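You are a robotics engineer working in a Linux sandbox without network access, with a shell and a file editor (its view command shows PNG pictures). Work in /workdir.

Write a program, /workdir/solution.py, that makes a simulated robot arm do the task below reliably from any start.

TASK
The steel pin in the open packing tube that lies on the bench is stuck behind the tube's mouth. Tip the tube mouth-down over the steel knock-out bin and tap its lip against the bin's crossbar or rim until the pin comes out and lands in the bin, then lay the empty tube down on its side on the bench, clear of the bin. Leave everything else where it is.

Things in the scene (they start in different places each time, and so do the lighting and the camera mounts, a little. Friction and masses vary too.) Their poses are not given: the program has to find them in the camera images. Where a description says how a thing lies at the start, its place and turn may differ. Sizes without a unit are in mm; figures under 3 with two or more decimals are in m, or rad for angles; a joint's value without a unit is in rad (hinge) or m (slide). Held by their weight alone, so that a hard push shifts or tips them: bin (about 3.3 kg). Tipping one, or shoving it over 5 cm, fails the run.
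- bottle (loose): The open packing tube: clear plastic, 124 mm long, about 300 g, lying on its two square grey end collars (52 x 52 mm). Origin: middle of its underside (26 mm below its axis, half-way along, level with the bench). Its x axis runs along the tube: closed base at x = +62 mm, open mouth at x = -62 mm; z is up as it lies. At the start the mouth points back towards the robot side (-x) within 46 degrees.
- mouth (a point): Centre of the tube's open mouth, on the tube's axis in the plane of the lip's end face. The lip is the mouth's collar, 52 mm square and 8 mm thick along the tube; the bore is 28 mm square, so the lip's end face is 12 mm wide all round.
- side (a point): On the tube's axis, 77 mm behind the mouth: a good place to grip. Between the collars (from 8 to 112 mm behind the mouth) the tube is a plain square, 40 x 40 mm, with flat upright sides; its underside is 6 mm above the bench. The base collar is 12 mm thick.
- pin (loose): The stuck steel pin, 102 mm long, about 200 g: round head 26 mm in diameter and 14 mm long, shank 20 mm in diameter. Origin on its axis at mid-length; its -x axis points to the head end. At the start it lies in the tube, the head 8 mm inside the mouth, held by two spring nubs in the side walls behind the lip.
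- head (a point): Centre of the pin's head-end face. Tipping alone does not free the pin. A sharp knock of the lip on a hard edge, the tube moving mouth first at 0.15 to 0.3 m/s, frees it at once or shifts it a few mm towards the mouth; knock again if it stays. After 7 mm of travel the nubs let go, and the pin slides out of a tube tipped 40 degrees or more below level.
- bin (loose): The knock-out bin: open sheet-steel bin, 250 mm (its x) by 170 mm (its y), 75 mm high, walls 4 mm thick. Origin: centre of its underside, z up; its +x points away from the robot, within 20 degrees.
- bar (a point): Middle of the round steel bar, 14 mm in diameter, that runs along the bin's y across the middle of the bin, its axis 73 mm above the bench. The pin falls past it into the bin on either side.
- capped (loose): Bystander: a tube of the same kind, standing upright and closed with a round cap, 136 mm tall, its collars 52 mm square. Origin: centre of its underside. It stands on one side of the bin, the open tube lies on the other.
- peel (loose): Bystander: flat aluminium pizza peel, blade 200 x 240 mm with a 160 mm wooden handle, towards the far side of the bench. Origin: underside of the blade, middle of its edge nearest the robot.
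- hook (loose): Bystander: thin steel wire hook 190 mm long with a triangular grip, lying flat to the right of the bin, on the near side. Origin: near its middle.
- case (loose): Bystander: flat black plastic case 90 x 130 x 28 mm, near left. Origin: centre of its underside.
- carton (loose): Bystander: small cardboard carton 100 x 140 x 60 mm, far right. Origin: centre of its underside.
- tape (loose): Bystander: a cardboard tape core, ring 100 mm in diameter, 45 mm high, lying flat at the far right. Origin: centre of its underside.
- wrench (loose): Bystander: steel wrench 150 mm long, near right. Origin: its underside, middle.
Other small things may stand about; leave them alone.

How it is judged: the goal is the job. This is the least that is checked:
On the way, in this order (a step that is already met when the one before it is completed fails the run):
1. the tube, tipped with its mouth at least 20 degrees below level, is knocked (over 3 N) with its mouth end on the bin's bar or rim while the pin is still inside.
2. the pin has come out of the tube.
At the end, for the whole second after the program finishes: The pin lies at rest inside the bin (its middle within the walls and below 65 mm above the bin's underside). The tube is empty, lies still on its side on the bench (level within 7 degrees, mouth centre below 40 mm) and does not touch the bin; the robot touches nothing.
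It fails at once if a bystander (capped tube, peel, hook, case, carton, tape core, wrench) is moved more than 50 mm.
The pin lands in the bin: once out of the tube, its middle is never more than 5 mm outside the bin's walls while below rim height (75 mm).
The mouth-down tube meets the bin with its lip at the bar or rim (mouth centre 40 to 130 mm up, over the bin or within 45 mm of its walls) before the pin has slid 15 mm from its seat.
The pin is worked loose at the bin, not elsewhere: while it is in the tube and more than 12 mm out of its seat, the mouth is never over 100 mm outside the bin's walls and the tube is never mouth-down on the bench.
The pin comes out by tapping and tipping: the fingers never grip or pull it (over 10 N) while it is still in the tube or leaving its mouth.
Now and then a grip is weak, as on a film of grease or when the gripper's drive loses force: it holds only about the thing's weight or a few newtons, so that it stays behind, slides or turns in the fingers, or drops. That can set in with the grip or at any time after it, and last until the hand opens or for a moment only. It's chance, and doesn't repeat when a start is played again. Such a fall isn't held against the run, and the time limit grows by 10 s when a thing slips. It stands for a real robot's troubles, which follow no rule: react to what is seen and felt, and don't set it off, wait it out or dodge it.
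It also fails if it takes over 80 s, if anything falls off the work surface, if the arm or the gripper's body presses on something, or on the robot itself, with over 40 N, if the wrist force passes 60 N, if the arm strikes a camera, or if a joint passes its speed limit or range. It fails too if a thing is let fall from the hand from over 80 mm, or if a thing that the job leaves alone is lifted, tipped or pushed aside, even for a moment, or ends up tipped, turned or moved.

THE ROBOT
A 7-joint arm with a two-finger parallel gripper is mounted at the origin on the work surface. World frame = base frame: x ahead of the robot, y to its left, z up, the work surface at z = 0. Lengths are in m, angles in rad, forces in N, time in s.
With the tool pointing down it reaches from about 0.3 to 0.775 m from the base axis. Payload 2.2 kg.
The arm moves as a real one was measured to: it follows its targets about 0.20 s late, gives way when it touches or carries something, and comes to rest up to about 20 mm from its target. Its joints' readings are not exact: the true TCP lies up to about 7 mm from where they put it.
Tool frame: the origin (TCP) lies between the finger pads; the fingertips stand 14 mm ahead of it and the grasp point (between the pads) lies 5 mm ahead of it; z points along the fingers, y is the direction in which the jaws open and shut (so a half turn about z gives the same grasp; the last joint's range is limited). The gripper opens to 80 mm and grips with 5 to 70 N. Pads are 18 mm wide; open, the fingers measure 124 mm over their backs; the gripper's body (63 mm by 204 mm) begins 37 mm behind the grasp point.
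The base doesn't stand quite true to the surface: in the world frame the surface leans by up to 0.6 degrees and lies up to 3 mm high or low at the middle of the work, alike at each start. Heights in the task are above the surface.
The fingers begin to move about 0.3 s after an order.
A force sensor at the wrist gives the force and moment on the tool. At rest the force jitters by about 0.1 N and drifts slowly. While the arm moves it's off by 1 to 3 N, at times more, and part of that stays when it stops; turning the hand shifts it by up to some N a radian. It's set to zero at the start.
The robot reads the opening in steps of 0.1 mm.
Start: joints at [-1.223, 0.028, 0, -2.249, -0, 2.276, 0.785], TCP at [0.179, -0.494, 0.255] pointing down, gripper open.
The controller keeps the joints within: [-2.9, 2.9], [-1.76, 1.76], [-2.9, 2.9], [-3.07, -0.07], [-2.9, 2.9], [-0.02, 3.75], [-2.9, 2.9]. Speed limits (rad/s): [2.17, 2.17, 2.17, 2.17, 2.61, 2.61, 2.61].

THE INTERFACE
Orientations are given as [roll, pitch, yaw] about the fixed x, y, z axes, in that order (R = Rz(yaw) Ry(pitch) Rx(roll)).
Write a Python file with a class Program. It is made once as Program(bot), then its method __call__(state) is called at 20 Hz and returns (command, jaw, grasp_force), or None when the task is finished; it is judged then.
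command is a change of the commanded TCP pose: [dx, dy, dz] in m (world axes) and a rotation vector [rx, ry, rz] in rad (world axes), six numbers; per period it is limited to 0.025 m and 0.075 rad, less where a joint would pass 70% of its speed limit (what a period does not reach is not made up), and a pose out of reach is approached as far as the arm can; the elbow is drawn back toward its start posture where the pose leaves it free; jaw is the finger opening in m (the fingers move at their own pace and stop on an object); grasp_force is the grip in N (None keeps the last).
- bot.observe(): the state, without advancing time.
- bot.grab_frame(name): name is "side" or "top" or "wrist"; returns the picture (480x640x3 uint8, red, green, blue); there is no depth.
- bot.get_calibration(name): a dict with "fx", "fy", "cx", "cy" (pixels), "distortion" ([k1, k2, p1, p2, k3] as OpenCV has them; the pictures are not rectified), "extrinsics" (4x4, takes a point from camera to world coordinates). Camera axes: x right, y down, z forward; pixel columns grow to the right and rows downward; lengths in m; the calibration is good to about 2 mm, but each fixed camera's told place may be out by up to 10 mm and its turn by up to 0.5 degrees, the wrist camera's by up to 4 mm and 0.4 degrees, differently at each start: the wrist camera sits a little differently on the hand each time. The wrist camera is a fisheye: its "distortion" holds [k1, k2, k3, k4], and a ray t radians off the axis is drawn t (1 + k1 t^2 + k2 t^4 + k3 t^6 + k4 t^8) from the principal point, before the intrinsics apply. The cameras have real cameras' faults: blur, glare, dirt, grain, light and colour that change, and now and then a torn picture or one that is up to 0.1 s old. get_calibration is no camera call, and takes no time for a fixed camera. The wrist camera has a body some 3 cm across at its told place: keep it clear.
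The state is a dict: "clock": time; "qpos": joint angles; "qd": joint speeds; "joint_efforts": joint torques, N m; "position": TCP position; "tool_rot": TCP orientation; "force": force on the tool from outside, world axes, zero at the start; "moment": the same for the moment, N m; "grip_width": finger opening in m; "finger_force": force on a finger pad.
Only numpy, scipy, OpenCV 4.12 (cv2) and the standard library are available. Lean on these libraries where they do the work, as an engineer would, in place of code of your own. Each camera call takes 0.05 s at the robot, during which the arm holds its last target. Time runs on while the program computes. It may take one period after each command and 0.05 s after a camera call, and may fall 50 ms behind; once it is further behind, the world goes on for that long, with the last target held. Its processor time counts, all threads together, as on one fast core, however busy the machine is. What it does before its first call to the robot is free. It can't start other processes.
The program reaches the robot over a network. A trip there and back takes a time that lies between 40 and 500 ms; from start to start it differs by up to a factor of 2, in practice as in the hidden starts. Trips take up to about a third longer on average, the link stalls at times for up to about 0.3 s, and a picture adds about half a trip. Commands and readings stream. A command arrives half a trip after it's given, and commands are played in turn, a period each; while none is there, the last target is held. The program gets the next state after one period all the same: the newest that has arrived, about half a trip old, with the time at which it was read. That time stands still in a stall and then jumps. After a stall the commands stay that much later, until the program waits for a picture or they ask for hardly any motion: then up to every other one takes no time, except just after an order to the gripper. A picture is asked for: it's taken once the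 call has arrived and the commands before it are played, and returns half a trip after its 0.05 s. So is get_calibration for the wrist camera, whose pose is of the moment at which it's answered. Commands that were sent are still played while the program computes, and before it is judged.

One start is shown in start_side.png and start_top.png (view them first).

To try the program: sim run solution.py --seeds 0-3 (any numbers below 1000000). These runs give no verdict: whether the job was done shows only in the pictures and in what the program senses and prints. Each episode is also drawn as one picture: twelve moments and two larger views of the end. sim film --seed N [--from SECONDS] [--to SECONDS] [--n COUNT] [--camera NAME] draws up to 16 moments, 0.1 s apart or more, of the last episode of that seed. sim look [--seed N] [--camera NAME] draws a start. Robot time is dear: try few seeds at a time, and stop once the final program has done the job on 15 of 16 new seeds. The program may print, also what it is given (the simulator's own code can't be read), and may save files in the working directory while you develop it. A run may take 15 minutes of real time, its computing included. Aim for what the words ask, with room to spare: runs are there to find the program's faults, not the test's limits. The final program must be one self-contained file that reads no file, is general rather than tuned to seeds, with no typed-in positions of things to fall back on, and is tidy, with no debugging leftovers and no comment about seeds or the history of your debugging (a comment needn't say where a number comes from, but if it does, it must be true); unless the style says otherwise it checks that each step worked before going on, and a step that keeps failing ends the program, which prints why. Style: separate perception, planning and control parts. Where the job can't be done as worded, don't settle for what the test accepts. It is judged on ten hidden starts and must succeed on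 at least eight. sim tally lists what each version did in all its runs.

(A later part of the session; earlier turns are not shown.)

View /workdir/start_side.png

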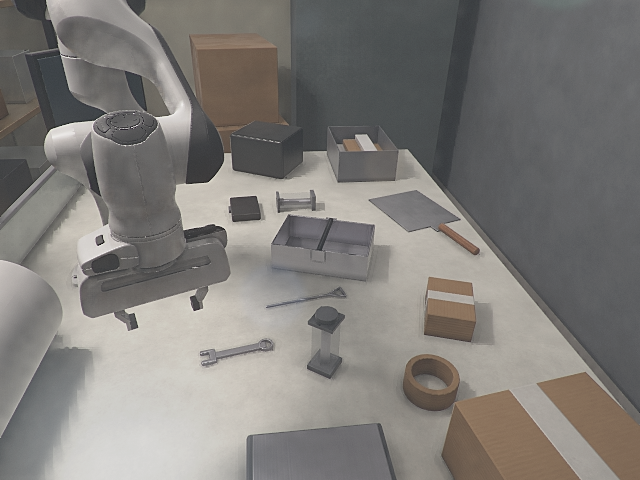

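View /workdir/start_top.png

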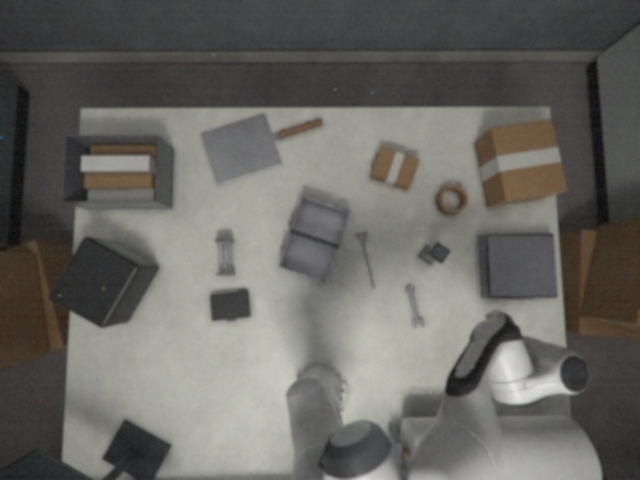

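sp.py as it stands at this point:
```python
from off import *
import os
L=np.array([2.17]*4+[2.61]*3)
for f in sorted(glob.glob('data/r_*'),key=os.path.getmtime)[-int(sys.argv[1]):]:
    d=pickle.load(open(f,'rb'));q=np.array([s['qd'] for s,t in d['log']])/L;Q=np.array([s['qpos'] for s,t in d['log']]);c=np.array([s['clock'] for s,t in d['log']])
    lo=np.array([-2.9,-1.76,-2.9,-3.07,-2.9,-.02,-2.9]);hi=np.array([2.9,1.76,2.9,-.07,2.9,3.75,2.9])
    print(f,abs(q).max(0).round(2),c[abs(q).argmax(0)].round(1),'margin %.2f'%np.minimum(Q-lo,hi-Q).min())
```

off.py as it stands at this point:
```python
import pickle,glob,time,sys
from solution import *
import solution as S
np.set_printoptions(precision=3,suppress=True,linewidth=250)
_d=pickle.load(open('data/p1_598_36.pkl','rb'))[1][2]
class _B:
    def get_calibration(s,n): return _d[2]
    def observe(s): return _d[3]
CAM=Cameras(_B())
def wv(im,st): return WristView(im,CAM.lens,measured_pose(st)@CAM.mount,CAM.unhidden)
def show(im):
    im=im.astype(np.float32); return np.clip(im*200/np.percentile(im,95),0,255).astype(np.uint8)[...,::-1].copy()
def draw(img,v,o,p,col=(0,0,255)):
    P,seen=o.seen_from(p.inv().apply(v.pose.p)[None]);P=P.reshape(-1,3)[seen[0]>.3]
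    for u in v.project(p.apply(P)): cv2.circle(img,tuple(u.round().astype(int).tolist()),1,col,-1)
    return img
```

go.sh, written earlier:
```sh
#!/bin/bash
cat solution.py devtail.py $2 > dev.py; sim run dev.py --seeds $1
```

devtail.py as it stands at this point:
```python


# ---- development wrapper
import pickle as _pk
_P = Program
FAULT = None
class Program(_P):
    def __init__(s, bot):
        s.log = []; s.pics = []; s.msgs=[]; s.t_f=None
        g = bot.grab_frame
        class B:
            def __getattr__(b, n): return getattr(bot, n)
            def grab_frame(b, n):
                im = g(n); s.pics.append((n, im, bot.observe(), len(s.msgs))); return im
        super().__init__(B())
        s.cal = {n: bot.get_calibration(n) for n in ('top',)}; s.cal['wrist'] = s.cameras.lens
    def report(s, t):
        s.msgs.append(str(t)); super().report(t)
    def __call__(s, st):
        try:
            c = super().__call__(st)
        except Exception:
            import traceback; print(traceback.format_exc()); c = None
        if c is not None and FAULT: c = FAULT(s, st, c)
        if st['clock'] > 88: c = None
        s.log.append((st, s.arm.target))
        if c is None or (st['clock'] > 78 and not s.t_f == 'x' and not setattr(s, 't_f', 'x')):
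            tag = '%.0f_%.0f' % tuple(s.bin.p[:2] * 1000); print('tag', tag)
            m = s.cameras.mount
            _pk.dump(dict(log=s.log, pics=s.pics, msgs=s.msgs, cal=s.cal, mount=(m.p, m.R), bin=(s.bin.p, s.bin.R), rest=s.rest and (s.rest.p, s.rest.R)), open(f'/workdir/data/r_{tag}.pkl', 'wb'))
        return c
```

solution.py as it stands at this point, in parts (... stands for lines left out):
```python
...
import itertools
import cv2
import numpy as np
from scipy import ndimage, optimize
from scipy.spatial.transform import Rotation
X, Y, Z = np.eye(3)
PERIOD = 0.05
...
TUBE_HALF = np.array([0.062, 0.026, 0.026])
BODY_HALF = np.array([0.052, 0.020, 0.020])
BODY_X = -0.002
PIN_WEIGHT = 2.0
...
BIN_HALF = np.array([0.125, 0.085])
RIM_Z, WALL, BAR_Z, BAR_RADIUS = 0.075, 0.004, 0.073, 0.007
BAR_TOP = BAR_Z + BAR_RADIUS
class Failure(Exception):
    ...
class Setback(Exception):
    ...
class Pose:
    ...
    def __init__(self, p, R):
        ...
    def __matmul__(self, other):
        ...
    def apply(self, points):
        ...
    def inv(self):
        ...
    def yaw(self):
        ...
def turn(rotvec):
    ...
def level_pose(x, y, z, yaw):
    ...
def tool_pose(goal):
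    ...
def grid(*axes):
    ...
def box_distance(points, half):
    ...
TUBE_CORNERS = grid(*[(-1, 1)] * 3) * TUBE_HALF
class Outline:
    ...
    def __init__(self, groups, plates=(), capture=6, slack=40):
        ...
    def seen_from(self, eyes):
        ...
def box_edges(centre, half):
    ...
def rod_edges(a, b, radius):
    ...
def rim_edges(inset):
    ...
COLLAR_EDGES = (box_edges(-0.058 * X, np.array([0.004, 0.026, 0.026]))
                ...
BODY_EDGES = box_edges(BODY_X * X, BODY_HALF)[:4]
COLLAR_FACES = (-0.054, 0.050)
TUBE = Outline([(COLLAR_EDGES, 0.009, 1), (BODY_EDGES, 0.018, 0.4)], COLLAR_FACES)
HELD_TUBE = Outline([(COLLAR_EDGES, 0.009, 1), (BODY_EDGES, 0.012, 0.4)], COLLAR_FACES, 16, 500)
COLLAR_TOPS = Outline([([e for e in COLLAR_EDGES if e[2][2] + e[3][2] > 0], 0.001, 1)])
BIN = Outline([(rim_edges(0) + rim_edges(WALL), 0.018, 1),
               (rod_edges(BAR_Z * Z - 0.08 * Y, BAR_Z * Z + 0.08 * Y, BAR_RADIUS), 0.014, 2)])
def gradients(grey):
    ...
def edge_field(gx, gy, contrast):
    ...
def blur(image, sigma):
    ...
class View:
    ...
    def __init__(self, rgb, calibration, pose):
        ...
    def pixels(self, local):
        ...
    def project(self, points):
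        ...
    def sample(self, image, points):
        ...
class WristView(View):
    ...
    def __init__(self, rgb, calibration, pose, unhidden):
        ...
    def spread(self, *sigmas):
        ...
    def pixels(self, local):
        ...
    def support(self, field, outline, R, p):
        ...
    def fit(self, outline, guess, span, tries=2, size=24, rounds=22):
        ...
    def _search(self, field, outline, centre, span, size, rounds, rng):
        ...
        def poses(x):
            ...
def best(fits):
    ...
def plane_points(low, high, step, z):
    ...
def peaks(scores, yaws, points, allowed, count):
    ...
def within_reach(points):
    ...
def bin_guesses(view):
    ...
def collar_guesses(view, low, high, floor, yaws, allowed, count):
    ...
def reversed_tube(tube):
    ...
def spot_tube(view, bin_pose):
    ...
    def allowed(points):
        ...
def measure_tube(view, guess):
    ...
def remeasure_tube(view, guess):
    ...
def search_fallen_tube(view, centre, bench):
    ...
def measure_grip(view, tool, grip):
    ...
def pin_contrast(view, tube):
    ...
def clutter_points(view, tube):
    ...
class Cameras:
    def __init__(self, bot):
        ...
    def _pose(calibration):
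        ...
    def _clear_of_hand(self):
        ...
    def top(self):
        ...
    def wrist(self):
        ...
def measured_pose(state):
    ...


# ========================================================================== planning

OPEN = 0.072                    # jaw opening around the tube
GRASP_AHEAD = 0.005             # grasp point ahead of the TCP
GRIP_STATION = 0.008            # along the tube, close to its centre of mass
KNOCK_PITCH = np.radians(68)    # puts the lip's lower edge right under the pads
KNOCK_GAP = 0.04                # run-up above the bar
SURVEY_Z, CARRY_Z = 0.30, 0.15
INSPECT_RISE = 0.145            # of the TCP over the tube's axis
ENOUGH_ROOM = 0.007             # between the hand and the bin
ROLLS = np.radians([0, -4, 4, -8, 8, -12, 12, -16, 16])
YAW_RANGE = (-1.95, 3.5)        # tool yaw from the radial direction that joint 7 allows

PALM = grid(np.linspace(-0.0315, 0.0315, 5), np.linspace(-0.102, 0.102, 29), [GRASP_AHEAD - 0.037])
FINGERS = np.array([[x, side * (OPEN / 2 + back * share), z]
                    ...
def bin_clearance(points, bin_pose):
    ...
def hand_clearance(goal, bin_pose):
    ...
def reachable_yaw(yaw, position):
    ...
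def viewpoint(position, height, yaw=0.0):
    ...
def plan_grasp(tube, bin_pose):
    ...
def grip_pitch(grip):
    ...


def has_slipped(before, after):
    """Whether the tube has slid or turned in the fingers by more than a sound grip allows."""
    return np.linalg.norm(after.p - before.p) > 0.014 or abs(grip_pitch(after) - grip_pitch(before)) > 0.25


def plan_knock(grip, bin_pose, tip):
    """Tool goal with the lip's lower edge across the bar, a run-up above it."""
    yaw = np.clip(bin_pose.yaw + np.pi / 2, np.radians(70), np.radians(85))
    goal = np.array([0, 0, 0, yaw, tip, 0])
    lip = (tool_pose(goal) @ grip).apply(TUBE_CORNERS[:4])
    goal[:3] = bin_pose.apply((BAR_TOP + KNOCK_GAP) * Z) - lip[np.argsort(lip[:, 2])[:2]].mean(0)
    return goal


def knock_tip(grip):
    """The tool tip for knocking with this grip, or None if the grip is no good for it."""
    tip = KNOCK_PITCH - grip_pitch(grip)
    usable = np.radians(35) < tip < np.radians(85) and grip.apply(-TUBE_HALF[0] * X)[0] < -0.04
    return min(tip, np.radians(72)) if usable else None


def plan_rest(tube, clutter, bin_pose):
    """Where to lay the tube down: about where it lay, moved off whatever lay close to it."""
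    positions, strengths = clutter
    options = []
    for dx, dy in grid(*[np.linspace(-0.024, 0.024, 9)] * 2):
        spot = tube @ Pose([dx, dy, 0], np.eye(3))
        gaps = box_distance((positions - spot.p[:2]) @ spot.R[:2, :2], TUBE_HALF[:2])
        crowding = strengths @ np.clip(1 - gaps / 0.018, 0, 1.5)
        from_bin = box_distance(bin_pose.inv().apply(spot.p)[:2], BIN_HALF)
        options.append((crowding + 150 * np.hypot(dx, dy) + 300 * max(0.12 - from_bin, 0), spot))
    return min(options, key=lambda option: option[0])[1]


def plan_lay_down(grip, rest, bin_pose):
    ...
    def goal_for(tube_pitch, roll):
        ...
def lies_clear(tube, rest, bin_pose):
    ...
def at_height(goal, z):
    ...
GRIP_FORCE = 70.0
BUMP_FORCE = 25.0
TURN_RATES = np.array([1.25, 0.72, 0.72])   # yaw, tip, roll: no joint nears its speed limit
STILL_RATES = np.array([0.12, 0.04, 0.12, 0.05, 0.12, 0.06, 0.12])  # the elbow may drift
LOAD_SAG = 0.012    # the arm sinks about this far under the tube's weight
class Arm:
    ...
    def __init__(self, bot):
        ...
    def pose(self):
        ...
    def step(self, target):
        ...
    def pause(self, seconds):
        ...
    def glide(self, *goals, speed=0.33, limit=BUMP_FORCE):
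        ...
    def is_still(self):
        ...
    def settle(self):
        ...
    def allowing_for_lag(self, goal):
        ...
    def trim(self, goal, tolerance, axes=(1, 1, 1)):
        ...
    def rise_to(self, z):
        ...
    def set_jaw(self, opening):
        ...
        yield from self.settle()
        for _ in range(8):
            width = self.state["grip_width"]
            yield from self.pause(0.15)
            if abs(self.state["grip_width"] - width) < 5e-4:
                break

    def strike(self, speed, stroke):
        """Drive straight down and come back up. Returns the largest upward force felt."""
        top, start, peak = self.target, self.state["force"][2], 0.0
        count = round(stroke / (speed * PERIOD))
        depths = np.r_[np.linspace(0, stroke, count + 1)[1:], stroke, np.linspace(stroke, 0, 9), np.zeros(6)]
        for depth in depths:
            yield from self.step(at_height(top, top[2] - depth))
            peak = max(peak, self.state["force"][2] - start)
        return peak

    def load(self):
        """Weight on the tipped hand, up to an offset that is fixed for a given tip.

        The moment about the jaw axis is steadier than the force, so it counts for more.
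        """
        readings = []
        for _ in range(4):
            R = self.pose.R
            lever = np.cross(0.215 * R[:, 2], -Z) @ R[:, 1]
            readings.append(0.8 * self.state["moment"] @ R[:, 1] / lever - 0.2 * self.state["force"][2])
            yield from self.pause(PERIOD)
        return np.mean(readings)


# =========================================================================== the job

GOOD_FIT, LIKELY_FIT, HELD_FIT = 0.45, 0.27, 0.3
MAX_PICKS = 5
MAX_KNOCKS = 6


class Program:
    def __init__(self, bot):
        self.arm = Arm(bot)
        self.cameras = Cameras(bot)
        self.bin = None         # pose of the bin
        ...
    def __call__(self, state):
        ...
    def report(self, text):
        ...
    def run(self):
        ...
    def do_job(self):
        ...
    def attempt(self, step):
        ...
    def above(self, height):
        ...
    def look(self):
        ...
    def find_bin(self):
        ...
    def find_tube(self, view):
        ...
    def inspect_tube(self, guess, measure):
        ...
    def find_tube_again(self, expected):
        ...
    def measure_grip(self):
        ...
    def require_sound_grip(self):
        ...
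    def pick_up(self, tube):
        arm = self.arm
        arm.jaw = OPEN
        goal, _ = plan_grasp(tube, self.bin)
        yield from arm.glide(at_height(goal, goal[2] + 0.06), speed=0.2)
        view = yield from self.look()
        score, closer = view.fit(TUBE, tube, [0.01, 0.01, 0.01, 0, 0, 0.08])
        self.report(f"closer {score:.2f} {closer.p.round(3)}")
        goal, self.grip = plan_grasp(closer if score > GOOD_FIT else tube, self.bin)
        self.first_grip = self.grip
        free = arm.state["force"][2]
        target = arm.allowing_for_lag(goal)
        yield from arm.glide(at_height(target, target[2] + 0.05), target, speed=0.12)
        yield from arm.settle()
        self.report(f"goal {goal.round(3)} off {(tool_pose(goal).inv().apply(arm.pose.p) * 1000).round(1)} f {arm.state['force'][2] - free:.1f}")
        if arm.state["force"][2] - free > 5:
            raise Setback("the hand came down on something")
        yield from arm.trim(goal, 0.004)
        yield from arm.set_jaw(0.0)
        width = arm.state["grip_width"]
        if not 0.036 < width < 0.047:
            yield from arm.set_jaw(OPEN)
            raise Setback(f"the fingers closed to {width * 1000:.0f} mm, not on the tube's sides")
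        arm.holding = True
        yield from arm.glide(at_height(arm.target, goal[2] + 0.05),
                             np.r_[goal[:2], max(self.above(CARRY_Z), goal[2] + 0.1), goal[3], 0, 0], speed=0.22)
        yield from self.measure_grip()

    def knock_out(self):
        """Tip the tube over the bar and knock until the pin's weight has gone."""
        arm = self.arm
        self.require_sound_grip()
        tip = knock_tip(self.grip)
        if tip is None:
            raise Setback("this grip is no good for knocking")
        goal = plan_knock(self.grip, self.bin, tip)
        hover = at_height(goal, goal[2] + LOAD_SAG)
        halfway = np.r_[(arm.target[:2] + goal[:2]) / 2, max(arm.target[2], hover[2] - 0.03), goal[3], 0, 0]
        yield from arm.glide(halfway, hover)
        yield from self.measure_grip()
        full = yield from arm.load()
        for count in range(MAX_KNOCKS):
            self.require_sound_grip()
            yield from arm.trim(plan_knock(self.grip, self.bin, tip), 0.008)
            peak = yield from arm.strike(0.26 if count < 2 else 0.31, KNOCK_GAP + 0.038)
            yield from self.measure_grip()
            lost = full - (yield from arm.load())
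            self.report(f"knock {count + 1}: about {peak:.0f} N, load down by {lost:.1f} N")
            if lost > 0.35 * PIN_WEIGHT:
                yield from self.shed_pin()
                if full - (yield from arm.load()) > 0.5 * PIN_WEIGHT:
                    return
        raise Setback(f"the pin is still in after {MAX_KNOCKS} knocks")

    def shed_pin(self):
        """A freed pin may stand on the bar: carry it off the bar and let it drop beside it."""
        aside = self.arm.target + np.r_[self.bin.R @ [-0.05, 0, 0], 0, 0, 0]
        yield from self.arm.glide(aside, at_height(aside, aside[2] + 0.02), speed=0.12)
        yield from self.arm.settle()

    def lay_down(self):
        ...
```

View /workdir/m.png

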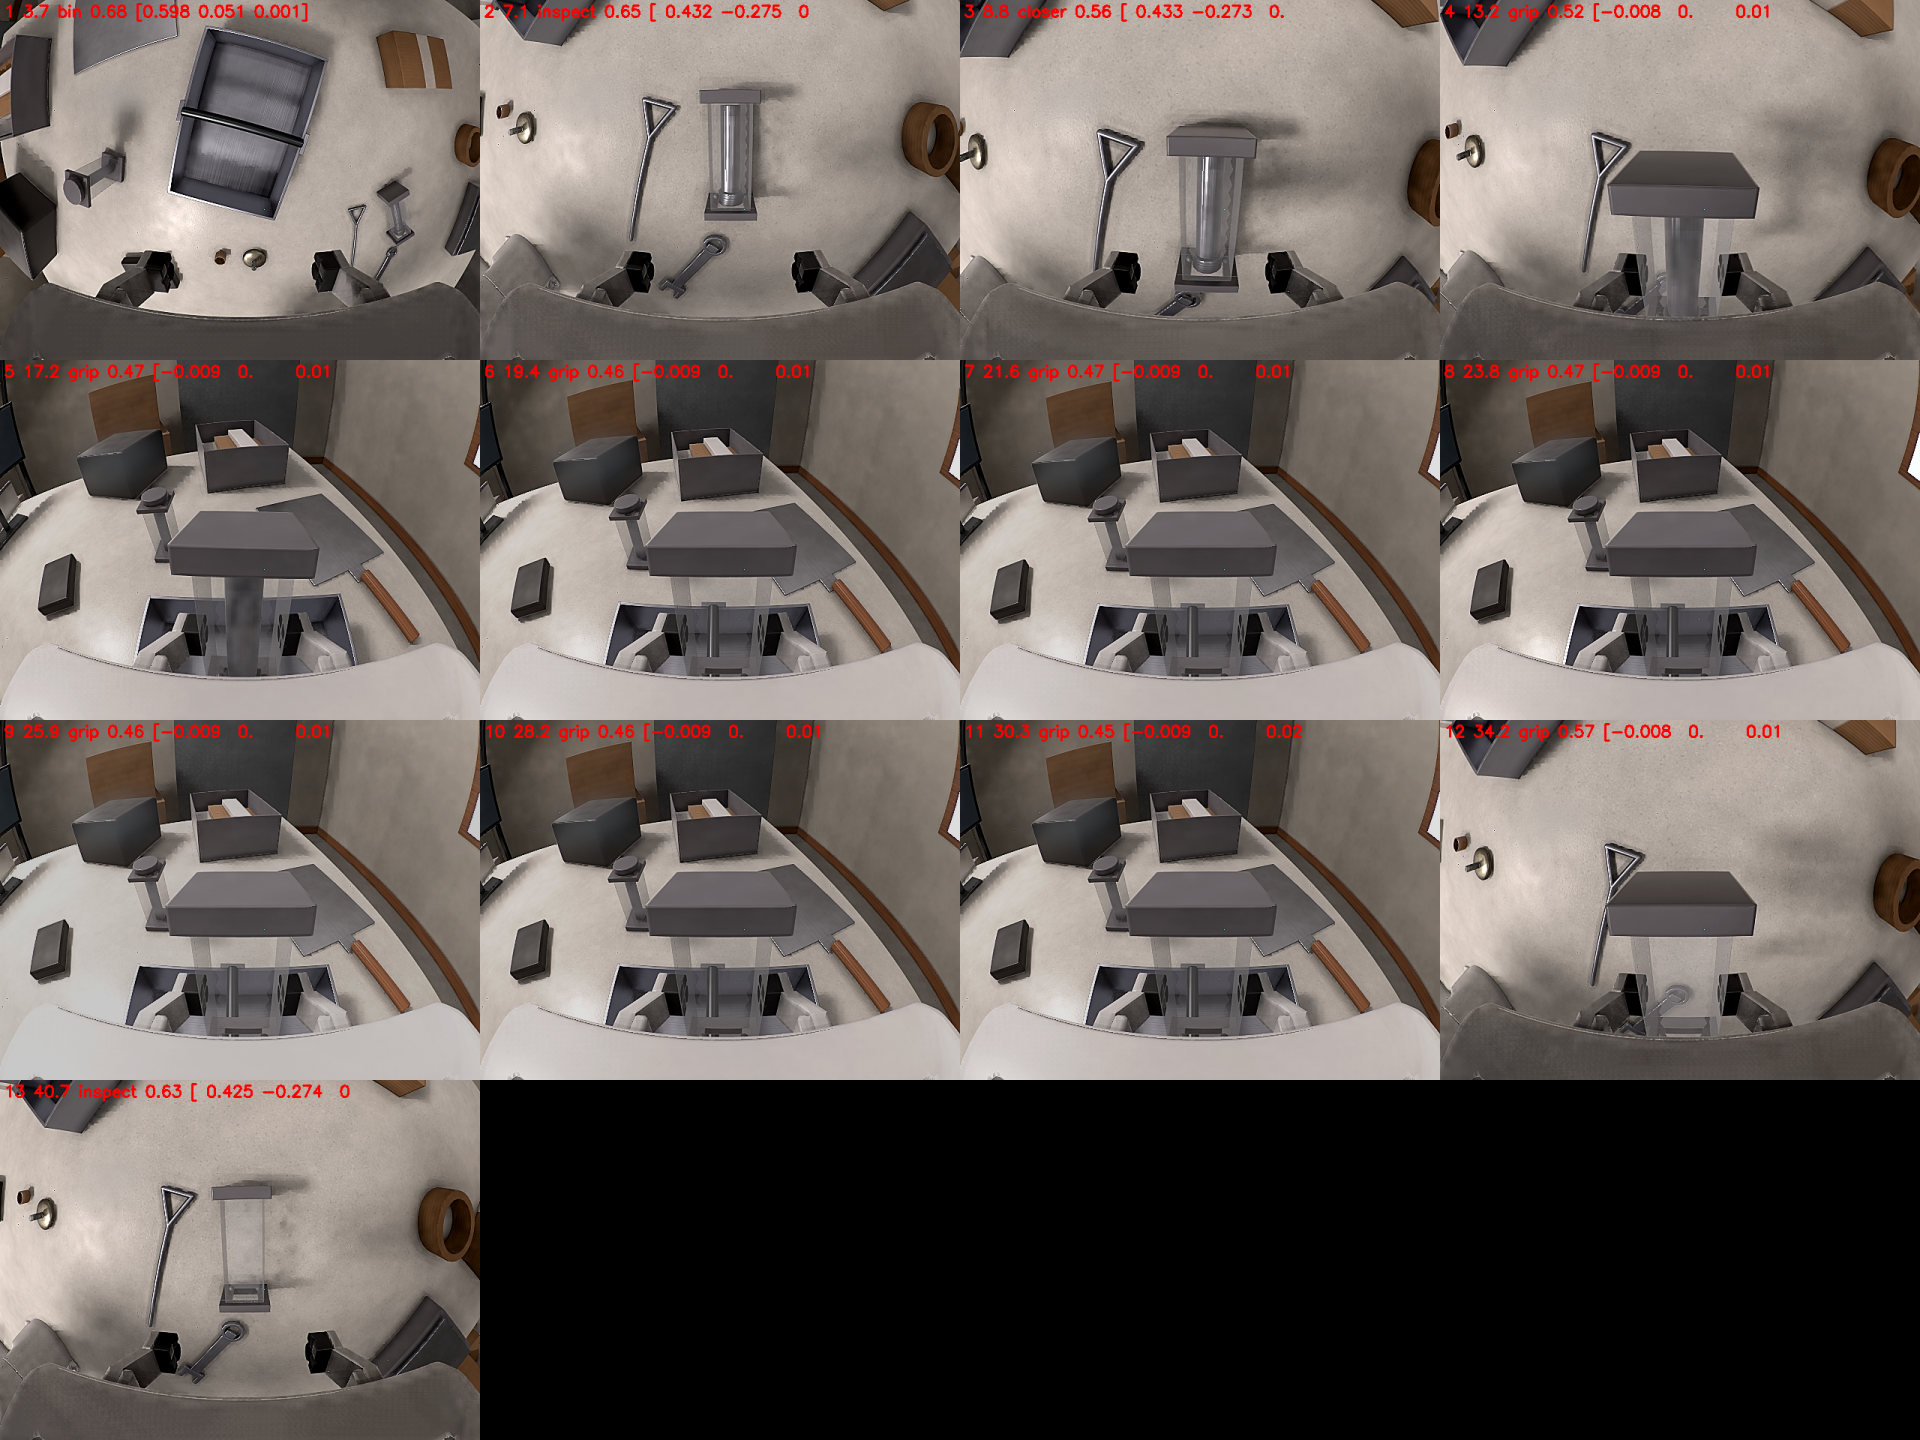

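```bash
cd /workdir; cat > f_tip.py <<'E'
def _ko(self):
    arm=self.arm
    for deg in (35,45,52,58,63,68,74):
        goal=plan_knock(self.grip,self.bin,np.radians(deg));goal[2]+=LOAD_SAG;goal[0]-=.05
        if deg==35: yield from arm.glide(np.r_[(arm.target[:2]+goal[:2])/2,.18,goal[3],0,0])
        yield from arm.glide(goal)
        L=[]
        for k in range(8):
            yield from arm.pause(.3);L.append((yield from arm.load()))
        self.report(f"{deg} {np.degrees(-arm.state['tool_rot'][1]):.1f} {np.round(L,1)} {arm.state['force'][2]:.1f}")
        if L[-1]<10.2 and arm.state['force'][2]>-3.8 and deg>35 and 0: break
    raise Failure('end')
Program.knock_out=_ko
E
./go.sh 10 f_tip.py;./go.sh 5 f_tip.py
```

```text
seed 10: ran (47.21 s, 1.52 s of it while the program computed)
  peaks (forces smoothed over 0.04 s; joint_speed as a share of its limit): {'wrist_N': 6.88, 'joint_speed': 0.4}
  printed:
      3.7 s: bin 0.68 [0.598 0.051 0.001]
      3.7 s: spot 0.61 [ 0.429 -0.279  0.024]
      7.1 s: inspect 0.67 [ 0.432 -0.275  0.031] [0.86 0.51 0.  ]
      8.8 s: closer 0.55 [ 0.433 -0.273  0.032]
     10.4 s: goal [ 0.44  -0.269  0.044  0.534  0.     0.   ] off [-1.5 -0.9 -0.8] f 0.0
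     13.2 s: grip 0.52 [-0.008  0.     0.016] -0 roll 3
     19.5 s: 35 33.3 [10.5 11.  11.  11.  11.  11.  11.  11. ] -5.3
     23.9 s: 45 43.1 [11.3 10.9 11.  11.  11.  11.  11.  11. ] -5.4
     28.3 s: 52 49.8 [11.1 11.  11.  11.  11.  11.  11.  11. ] -5.2
     32.6 s: 58 55.8 [11.2 10.9 11.  11.  11.  11.  11.  11. ] -5.3
     37.0 s: 63 60.8 [11.  10.9 10.9 11.  11.  10.9 10.9 10.9] -4.7
     41.3 s: 68 65.9 [11.1 10.9 11.  11.  10.9 10.9 10.9 10.9] -5.3
     45.7 s: 74 72.1 [10.9 10.9 10.9 10.9 10.9 10.9 10.9 10.9] -5.3
     45.7 s: stopping: end
    tag 598_51
seed 10 drawn, picture: /workdir/pics/film_18_10.png
1 run
seed 5: ran (48.88 s, 1.35 s of it while the program computed)
  peaks (forces smoothed over 0.04 s; joint_speed as a share of its limit): {'wrist_N': 6.7, 'joint_speed': 0.54}
  printed:
      3.9 s: bin 0.68 [0.639 0.03  0.001]
      3.9 s: spot 0.71 [0.528 0.274 0.016]
      6.8 s: inspect 0.66 [0.52  0.273 0.024] [ 0.73 -0.68  0.  ]
      8.6 s: closer 0.64 [0.518 0.276 0.023]
     10.3 s: goal [ 0.524  0.27   0.035 -0.747  0.     0.   ] off [ 0.2  2.5 -1.8] f -0.7
     13.1 s: grip 0.51 [-0.011  0.     0.007] -4 roll -0
     21.1 s: 35 33.6 [11.9 11.4 11.5 11.5 11.4 11.4 11.4 11.4] -5.2
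     25.5 s: 45 43.0 [11.2 11.3 11.3 11.3 11.4 11.4 11.4 11.4] -5.5
     29.9 s: 52 50.0 [11.1 11.3 11.3 11.4 11.4 11.4 11.4 11.4] -5.7
     34.2 s: 58 56.0 [11.1 11.2 11.4 11.4 11.4 11.5 11.5 11.4] -5.9
     38.6 s: 63 61.0 [11.3 11.3 11.3 11.3 11.4 11.4 11.4 11.4] -6.1
     42.9 s: 68 66.2 [11.2  9.   9.2  9.1  9.   9.1  9.1  9.2] -3.8
     47.3 s: 74 72.4 [9.  9.2 9.1 9.1 9.2 9.2 9.2 9.2] -4.2
     47.3 s: stopping: end
    tag 639_30
seed 5 drawn, picture: /workdir/pics/film_19_5.png
1 run
```

```bash
cd /workdir; cat > ed.py <<'E'
s=open('solution.py').read()
def rep(a,b):
    global s
    assert s.count(a)>=1,a
    s=s.replace(a,b)
def between(a,b,new):
    global s
    i=s.index(a);j=s.index(b,i) if b else len(s)
    s=s[:i]+new+s[j:]
def save(): open('solution.py','w').write(s)
E
python3 - <<'E'
from ed import *
rep("KNOCK_PITCH = np.radians(68)    # puts the lip's lower edge right under the pads\n",
"# Tube pitch and stroke speed of each knock. The first ones are made at a shallow pitch,\n# because a loosely held pin can leave a steep tube before it has been knocked.\nKNOCKS = [(np.radians(pitch), speed) for pitch, speed in\n          ((48, 0.27), (48, 0.27), (62, 0.27), (62, 0.31), (62, 0.31), (62, 0.31))]\n")
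between("def plan_knock","def plan_rest",'''def plan_knock(grip, bin_pose, pitch):
    """Tool goal from which to knock the lip's lower edge on the bar, and the stroke's direction.

    The stroke runs from the pads towards that edge, so that the blow hardly twists the grip.
    The spot leaves most of the bin's width ahead of the mouth for the pin to fall into.
    """
    yaw = np.clip(bin_pose.yaw + np.pi / 2, np.radians(70), np.radians(85))
    goal = np.array([0, 0, 0, yaw, pitch - grip_pitch(grip), 0])
    tool = tool_pose(goal)
    corners = (tool @ grip).apply(TUBE_CORNERS[:4])
    lip = corners[np.argsort(corners[:, 2])[:2]].mean(0)
    direction = lip - tool.apply(GRASP_AHEAD * Z)
    direction /= np.linalg.norm(direction)
    goal[:3] = bin_pose.apply([0, 0.035, BAR_TOP]) - lip - KNOCK_GAP * direction
    return goal, direction


def suits_knocking(grip):
    return -0.3 < grip_pitch(grip) < 0.45 and grip.apply(-TUBE_HALF[0] * X)[0] < -0.045


''')
between("    def strike","    def load",'''    def strike(self, stroke, speed):
        """Drive through the stroke and come back. Returns the largest upward force sampled."""
        top, start, peak = self.target, self.state["force"][2], 0.0
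        count = round(np.linalg.norm(stroke) / (speed * PERIOD))
        for share in np.r_[np.linspace(0, 1, count + 1)[1:], 1, np.linspace(1, 0, 9), np.zeros(6)]:
            yield from self.step(top + share * np.r_[stroke, 0, 0, 0])
            peak = max(peak, self.state["force"][2] - start)
        return peak

''')
rep("up to an offset that is fixed for a given tip","plus a steady offset")
between("    def knock_out","            yield from self.measure_grip()\n            lost",'''    def knock_out(self):
        """Tip the tube over the bar and knock until the pin's weight has gone."""
        arm = self.arm
        self.require_sound_grip()
        if not suits_knocking(self.grip):
            raise Setback("this grip is no good for knocking")
        goal, _ = plan_knock(self.grip, self.bin, KNOCKS[0][0])
        hover = at_height(goal, goal[2] + LOAD_SAG)
        halfway = np.r_[(arm.target[:2] + goal[:2]) / 2, max(arm.target[2], hover[2] - 0.03), goal[3], 0, 0]
        yield from arm.glide(halfway, hover)
        yield from self.measure_grip()
        full = yield from arm.load()
        for count, (pitch, speed) in enumerate(KNOCKS):
            self.require_sound_grip()
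            goal, direction = plan_knock(self.grip, self.bin, pitch)
            if abs(goal[4] - arm.target[4]) > 0.12:
                yield from arm.glide(arm.allowing_for_lag(goal))
                yield from arm.settle()
            yield from arm.trim(goal, 0.007)
            peak = yield from arm.strike((KNOCK_GAP + 0.04) * direction, speed)
''')
rep("after {MAX_KNOCKS} knocks","after {len(KNOCKS)} knocks")
rep("MAX_KNOCKS = 6\n","")
rep("        yield from self.arm.glide(aside, at_height(aside, aside[2] + 0.02), speed=0.12)","        yield from self.arm.glide(aside, aside + [0, 0, 0.025, 0, 0.15, 0], speed=0.12)")
save()
E
./go.sh 5; ./go.sh 10-12; python3 sp.py 4
```

```text
seed 5: ran (37.18 s, 1.98 s of it while the program computed)
  peaks (forces smoothed over 0.04 s; joint_speed as a share of its limit): {'wrist_N': 21.01, 'joint_speed': 0.55}
  printed:
      3.9 s: bin 0.69 [0.639 0.03  0.001]
      3.9 s: spot 0.71 [0.528 0.273 0.016]
      6.8 s: inspect 0.66 [0.52  0.273 0.024] [ 0.73 -0.68  0.  ]
      8.6 s: closer 0.65 [0.518 0.276 0.023]
     10.3 s: goal [ 0.524  0.271  0.035 -0.743  0.     0.   ] off [ 0.3  2.5 -1.8] f -0.5
     13.1 s: grip 0.50 [-0.01   0.     0.008] -4 roll -0
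     18.1 s: grip 0.51 [-0.009  0.     0.012] 0 roll 1
     21.4 s: grip 0.58 [-0.01   0.     0.013] -1 roll -0
     21.7 s: knock 1: about 29 N, load down by 2.3 N
     28.5 s: grip 0.57 [-0.009  0.     0.011] -1 roll -0
     32.1 s: touch 6.7 0.003
    flip 0.7 0.53
     35.4 s: inspect 0.70 [0.522 0.289 0.025] [ 0.73 -0.68  0.  ]
     35.4 s: contrast 0.06 of 3.04
     35.4 s: done: the tube is empty and lies on the bench
    tag 639_30
seed 5 drawn, picture: /workdir/pics/film_20_5.png
1 run
seed 10: ran (32.83 s, 1.93 s of it while the program computed)
  peaks (forces smoothed over 0.04 s; joint_speed as a share of its limit): {'wrist_N': 20.47, 'joint_speed': 0.45}
  printed:
      3.6 s: bin 0.68 [0.598 0.051 0.001]
      3.6 s: spot 0.61 [ 0.429 -0.279  0.024]
      7.0 s: inspect 0.66 [ 0.432 -0.275  0.032] [0.86 0.51 0.  ]
      8.6 s: closer 0.55 [ 0.433 -0.273  0.032]
     10.2 s: goal [ 0.44  -0.269  0.044  0.534  0.     0.   ] off [-1.6 -0.8 -0.9] f -0.3
     12.9 s: grip 0.51 [-0.009  0.     0.017] -0 roll 2
     16.2 s: grip 0.48 [-0.009  0.     0.018] 0 roll 3
     19.3 s: grip 0.44 [-0.008  0.     0.016] -2 roll -1
     19.6 s: knock 1: about 26 N, load down by 2.2 N
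     24.6 s: grip 0.55 [-0.008  0.     0.015] -2 roll 0
     28.1 s: touch 4.7 -0.002
    flip 0.64 0.47
     31.1 s: inspect 0.64 [ 0.419 -0.272  0.031] [0.86 0.51 0.  ]
     31.1 s: contrast 0.05 of 2.56
     31.1 s: done: the tube is empty and lies on the bench
    tag 598_51
seed 11: ran (40.44 s, 2.02 s of it while the program computed)
  peaks (forces smoothed over 0.04 s; joint_speed as a share of its limit): {'wrist_N': 19.79, 'joint_speed': 0.52}
  printed:
      4.0 s: bin 0.69 [0.61  0.009 0.003]
      4.0 s: spot 0.59 [0.497 0.241 0.018]
      6.9 s: inspect 0.60 [0.493 0.245 0.025] [ 0.82 -0.57  0.  ]
      8.7 s: closer 0.53 [0.491 0.248 0.025]
     10.4 s: goal [ 0.497  0.243  0.037 -0.604  0.     0.   ] off [ 0.1  2.3 -1.2] f 0.2
     13.5 s: grip 0.52 [-0.009  0.     0.012] 0 roll -1
     18.0 s: grip 0.57 [-0.01   0.     0.012] 0 roll -1
     21.4 s: grip 0.50 [-0.009  0.     0.01 ] -2 roll -1
     21.7 s: knock 1: about 23 N, load down by 0.1 N
     24.8 s: grip 0.51 [-0.009  0.     0.011] -3 roll -0
     25.1 s: knock 2: about 16 N, load down by 1.9 N
     31.5 s: grip 0.55 [-0.01   0.     0.012] -3 roll 1
     35.3 s: touch 6.3 0.002
    flip 0.59 0.42
     38.7 s: inspect 0.59 [0.487 0.249 0.025] [ 0.82 -0.57  0.  ]
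     38.7 s: contrast 0.07 of 1.63
     38.7 s: done: the tube is empty and lies on the bench
    tag 610_9
seed 12: ran (35.81 s, 2.03 s of it while the program computed)
  peaks (forces smoothed over 0.04 s; joint_speed as a share of its limit): {'wrist_N': 23.56, 'joint_speed': 0.46}
  printed:
      3.6 s: bin 0.67 [ 0.489 -0.003  0.007]
      3.6 s: spot 0.56 [ 0.566 -0.288  0.038]
      6.7 s: inspect 0.65 [ 0.568 -0.287  0.034] [ 0.8 -0.6  0. ]
      8.5 s: closer 0.64 [ 0.567 -0.285  0.033]
     10.2 s: goal [ 0.574 -0.29   0.045 -0.637  0.     0.   ] off [-2.   0.8 -0.4] f -0.1
     13.0 s: grip 0.55 [-0.009  0.     0.012] 1 roll 2
     17.5 s: grip 0.54 [-0.011  0.     0.018] 3 roll -1
     20.7 s: grip 0.55 [-0.011  0.     0.018] 4 roll 0
     21.0 s: knock 1: about 31 N, load down by 1.8 N
     27.3 s: grip 0.58 [-0.011  0.     0.017] 3 roll 0
     30.8 s: touch 5.5 -0.002
    flip 0.67 0.47
     34.1 s: inspect 0.67 [ 0.562 -0.293  0.032] [ 0.8 -0.6  0. ]
     34.1 s: contrast 0.10 of 1.66
     34.1 s: done: the tube is empty and lies on the bench
    tag 489_-3
seed 10 drawn, picture: /workdir/pics/film_23_10.png
seed 11 drawn, picture: /workdir/pics/film_23_11.png
seed 12 drawn, picture: /workdir/pics/film_23_12.png
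3 run
data/r_639_30.pkl [0.28 0.24 0.18 0.28 0.42 0.21 0.55] [ 2.2  2.9  2.2  2.9 25.1 24.3  5.7] margin 0.60
data/r_598_51.pkl [0.29 0.28 0.18 0.25 0.35 0.22 0.45] [ 2.  30.1  2.   2.7 14.8 30.1 23.8] margin 0.56
data/r_489_-3.pkl [0.35 0.31 0.17 0.27 0.41 0.2  0.46] [ 2.1  5.7  2.   5.8 16.1 22.1 25.6] margin 0.44
data/r_610_9.pkl [0.29 0.25 0.18 0.24 0.48 0.2  0.52] [ 2.4 37.6  2.3  3.  28.5 27.8  5.9] margin 0.58
```

```bash
cd /workdir; cat > ends.py <<'E'
import cv2,numpy as np,sys,glob,os
out=[]
for s in sys.argv[1:]:
    f=max(glob.glob(f'pics/film_*_{s}.png'),key=os.path.getmtime);i=cv2.imread(f)[675+90:675+330,600+130:600+470].astype(np.float32)
    i=np.clip(i*220/np.percentile(i,90),0,255).astype(np.uint8)
    out.append(cv2.putText(cv2.resize(i,None,fx=1.45,fy=1.45,interpolation=cv2.INTER_CUBIC),s,(5,25),0,.9,(0,0,255),2))
out+=[0*out[0]]*(-len(out)%4)
cv2.imwrite('e.png',np.vstack([np.hstack(out[k:k+4]) for k in range(0,len(out),4)]))
E
python3 ends.py 5 6 7 8 9 10 11 12
cat > t6.py <<'E'
from off import *
out=[]
for tag in('639_30','598_51','610_9','489_-3'):
    d=pickle.load(open(f'data/r_{tag}.pkl','rb'));B=Pose(*d['bin'])
    for n,im,st,k in d['pics']:
        if n=='wrist' and -st['tool_rot'][1]>.6:
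            v=wv(im,st);s,B2=v.fit(BIN,B,[.025,.02,0,0,0,.05]);tool=measured_pose(st)
            s3,g=v.fit(HELD_TUBE,tool@Pose([-.009,0,.013],np.diag([1,-1,-1.])),[.008,.006,.008,.08,.1,0])
            print(tag,round(s,2),(B.inv()@B2).p,round((B.inv()@B2).yaw,3),'held y',(tool.inv()@g).p[1].round(4));out.append(draw(draw(show(im),v,BIN,B),v,BIN,B2,(0,255,0)))
    print([ (round(st['clock'],2),st['position'].round(3),st['force'].round(0),st['moment'].round(1)) for st,t in d['log'] if st['force'][2]>8])
cv2.imwrite('m.png',np.vstack([np.hstack(out[0:6:2]),np.hstack(out[1:6:2])]))
E
python3 t6.py
```

View /workdir/e.png

View /workdir/m.png

```text
639_30 0.27 [-0.008  0.005  0.   ] 0.004 held y 0.0012
639_30 0.3 [-0.012  0.005  0.   ] 0.004 held y 0.0023
[(20.11, array([0.645, 0.082, 0.156]), array([-7., -1., 24.]), array([2.5, 1.4, 1. ])), (20.16, array([0.647, 0.081, 0.156]), array([-6., -1., 16.]), array([1.3, 1.4, 0.9]))]
598_51 0.34 [-0.01  -0.003  0.   ] 0.008 held y -0.0008
598_51 0.34 [-0.007 -0.004  0.   ] 0.009 held y -0.0013
[(18.11, array([0.606, 0.096, 0.153]), array([-8.,  0., 21.]), array([1.7, 1.4, 1.1])), (18.15, array([0.608, 0.096, 0.153]), array([-5., -0., 11.]), array([0.6, 1.4, 0.8])), (27.77, array([ 0.424, -0.266,  0.047]), array([-3.,  1., 10.]), array([ 0.6, -0.1,  0.1]))]
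610_9 0.29 [-0.003  0.001  0.   ] 0.003 held y 0.0012
610_9 0.25 [-0.004  0.001  0.   ] 0.003 held y 0.0023
610_9 0.28 [-0.008 -0.006  0.   ] -0.032 held y 0.0017
[(20.12, array([0.627, 0.06 , 0.152]), array([-5.,  1., 18.]), array([1.3, 1. , 1. ])), (20.19, array([0.629, 0.059, 0.152]), array([-5.,  1., 13.]), array([1. , 1.3, 0.8])), (23.51, array([0.623, 0.058, 0.152]), array([-2.,  6., 11.]), array([1.5, 0.4, 0.3])), (23.58, array([0.624, 0.055, 0.151]), array([-3., -3., 11.]), array([-0.6,  0.8,  0.4])), (34.96, array([0.492, 0.246, 0.042]), array([-2., -1.,  9.]), array([-0.4, -0.1, -0.1]))]
489_-3 0.27 [-0.009 -0.002  0.   ] 0.006 held y 0.0005
489_-3 0.37 [-0.011 -0.003  0.   ] 0.005 held y 0.0009
[(19.43, array([0.494, 0.046, 0.165]), array([-6.,  2., 27.]), array([2.8, 1.1, 1. ])), (19.48, array([0.495, 0.045, 0.165]), array([-7., -1., 16.]), array([0.9, 1.6, 1. ])), (30.44, array([ 0.57 , -0.297,  0.052]), array([-4.,  4., 18.]), array([ 1.1,  1.6, -0. ]))]
```

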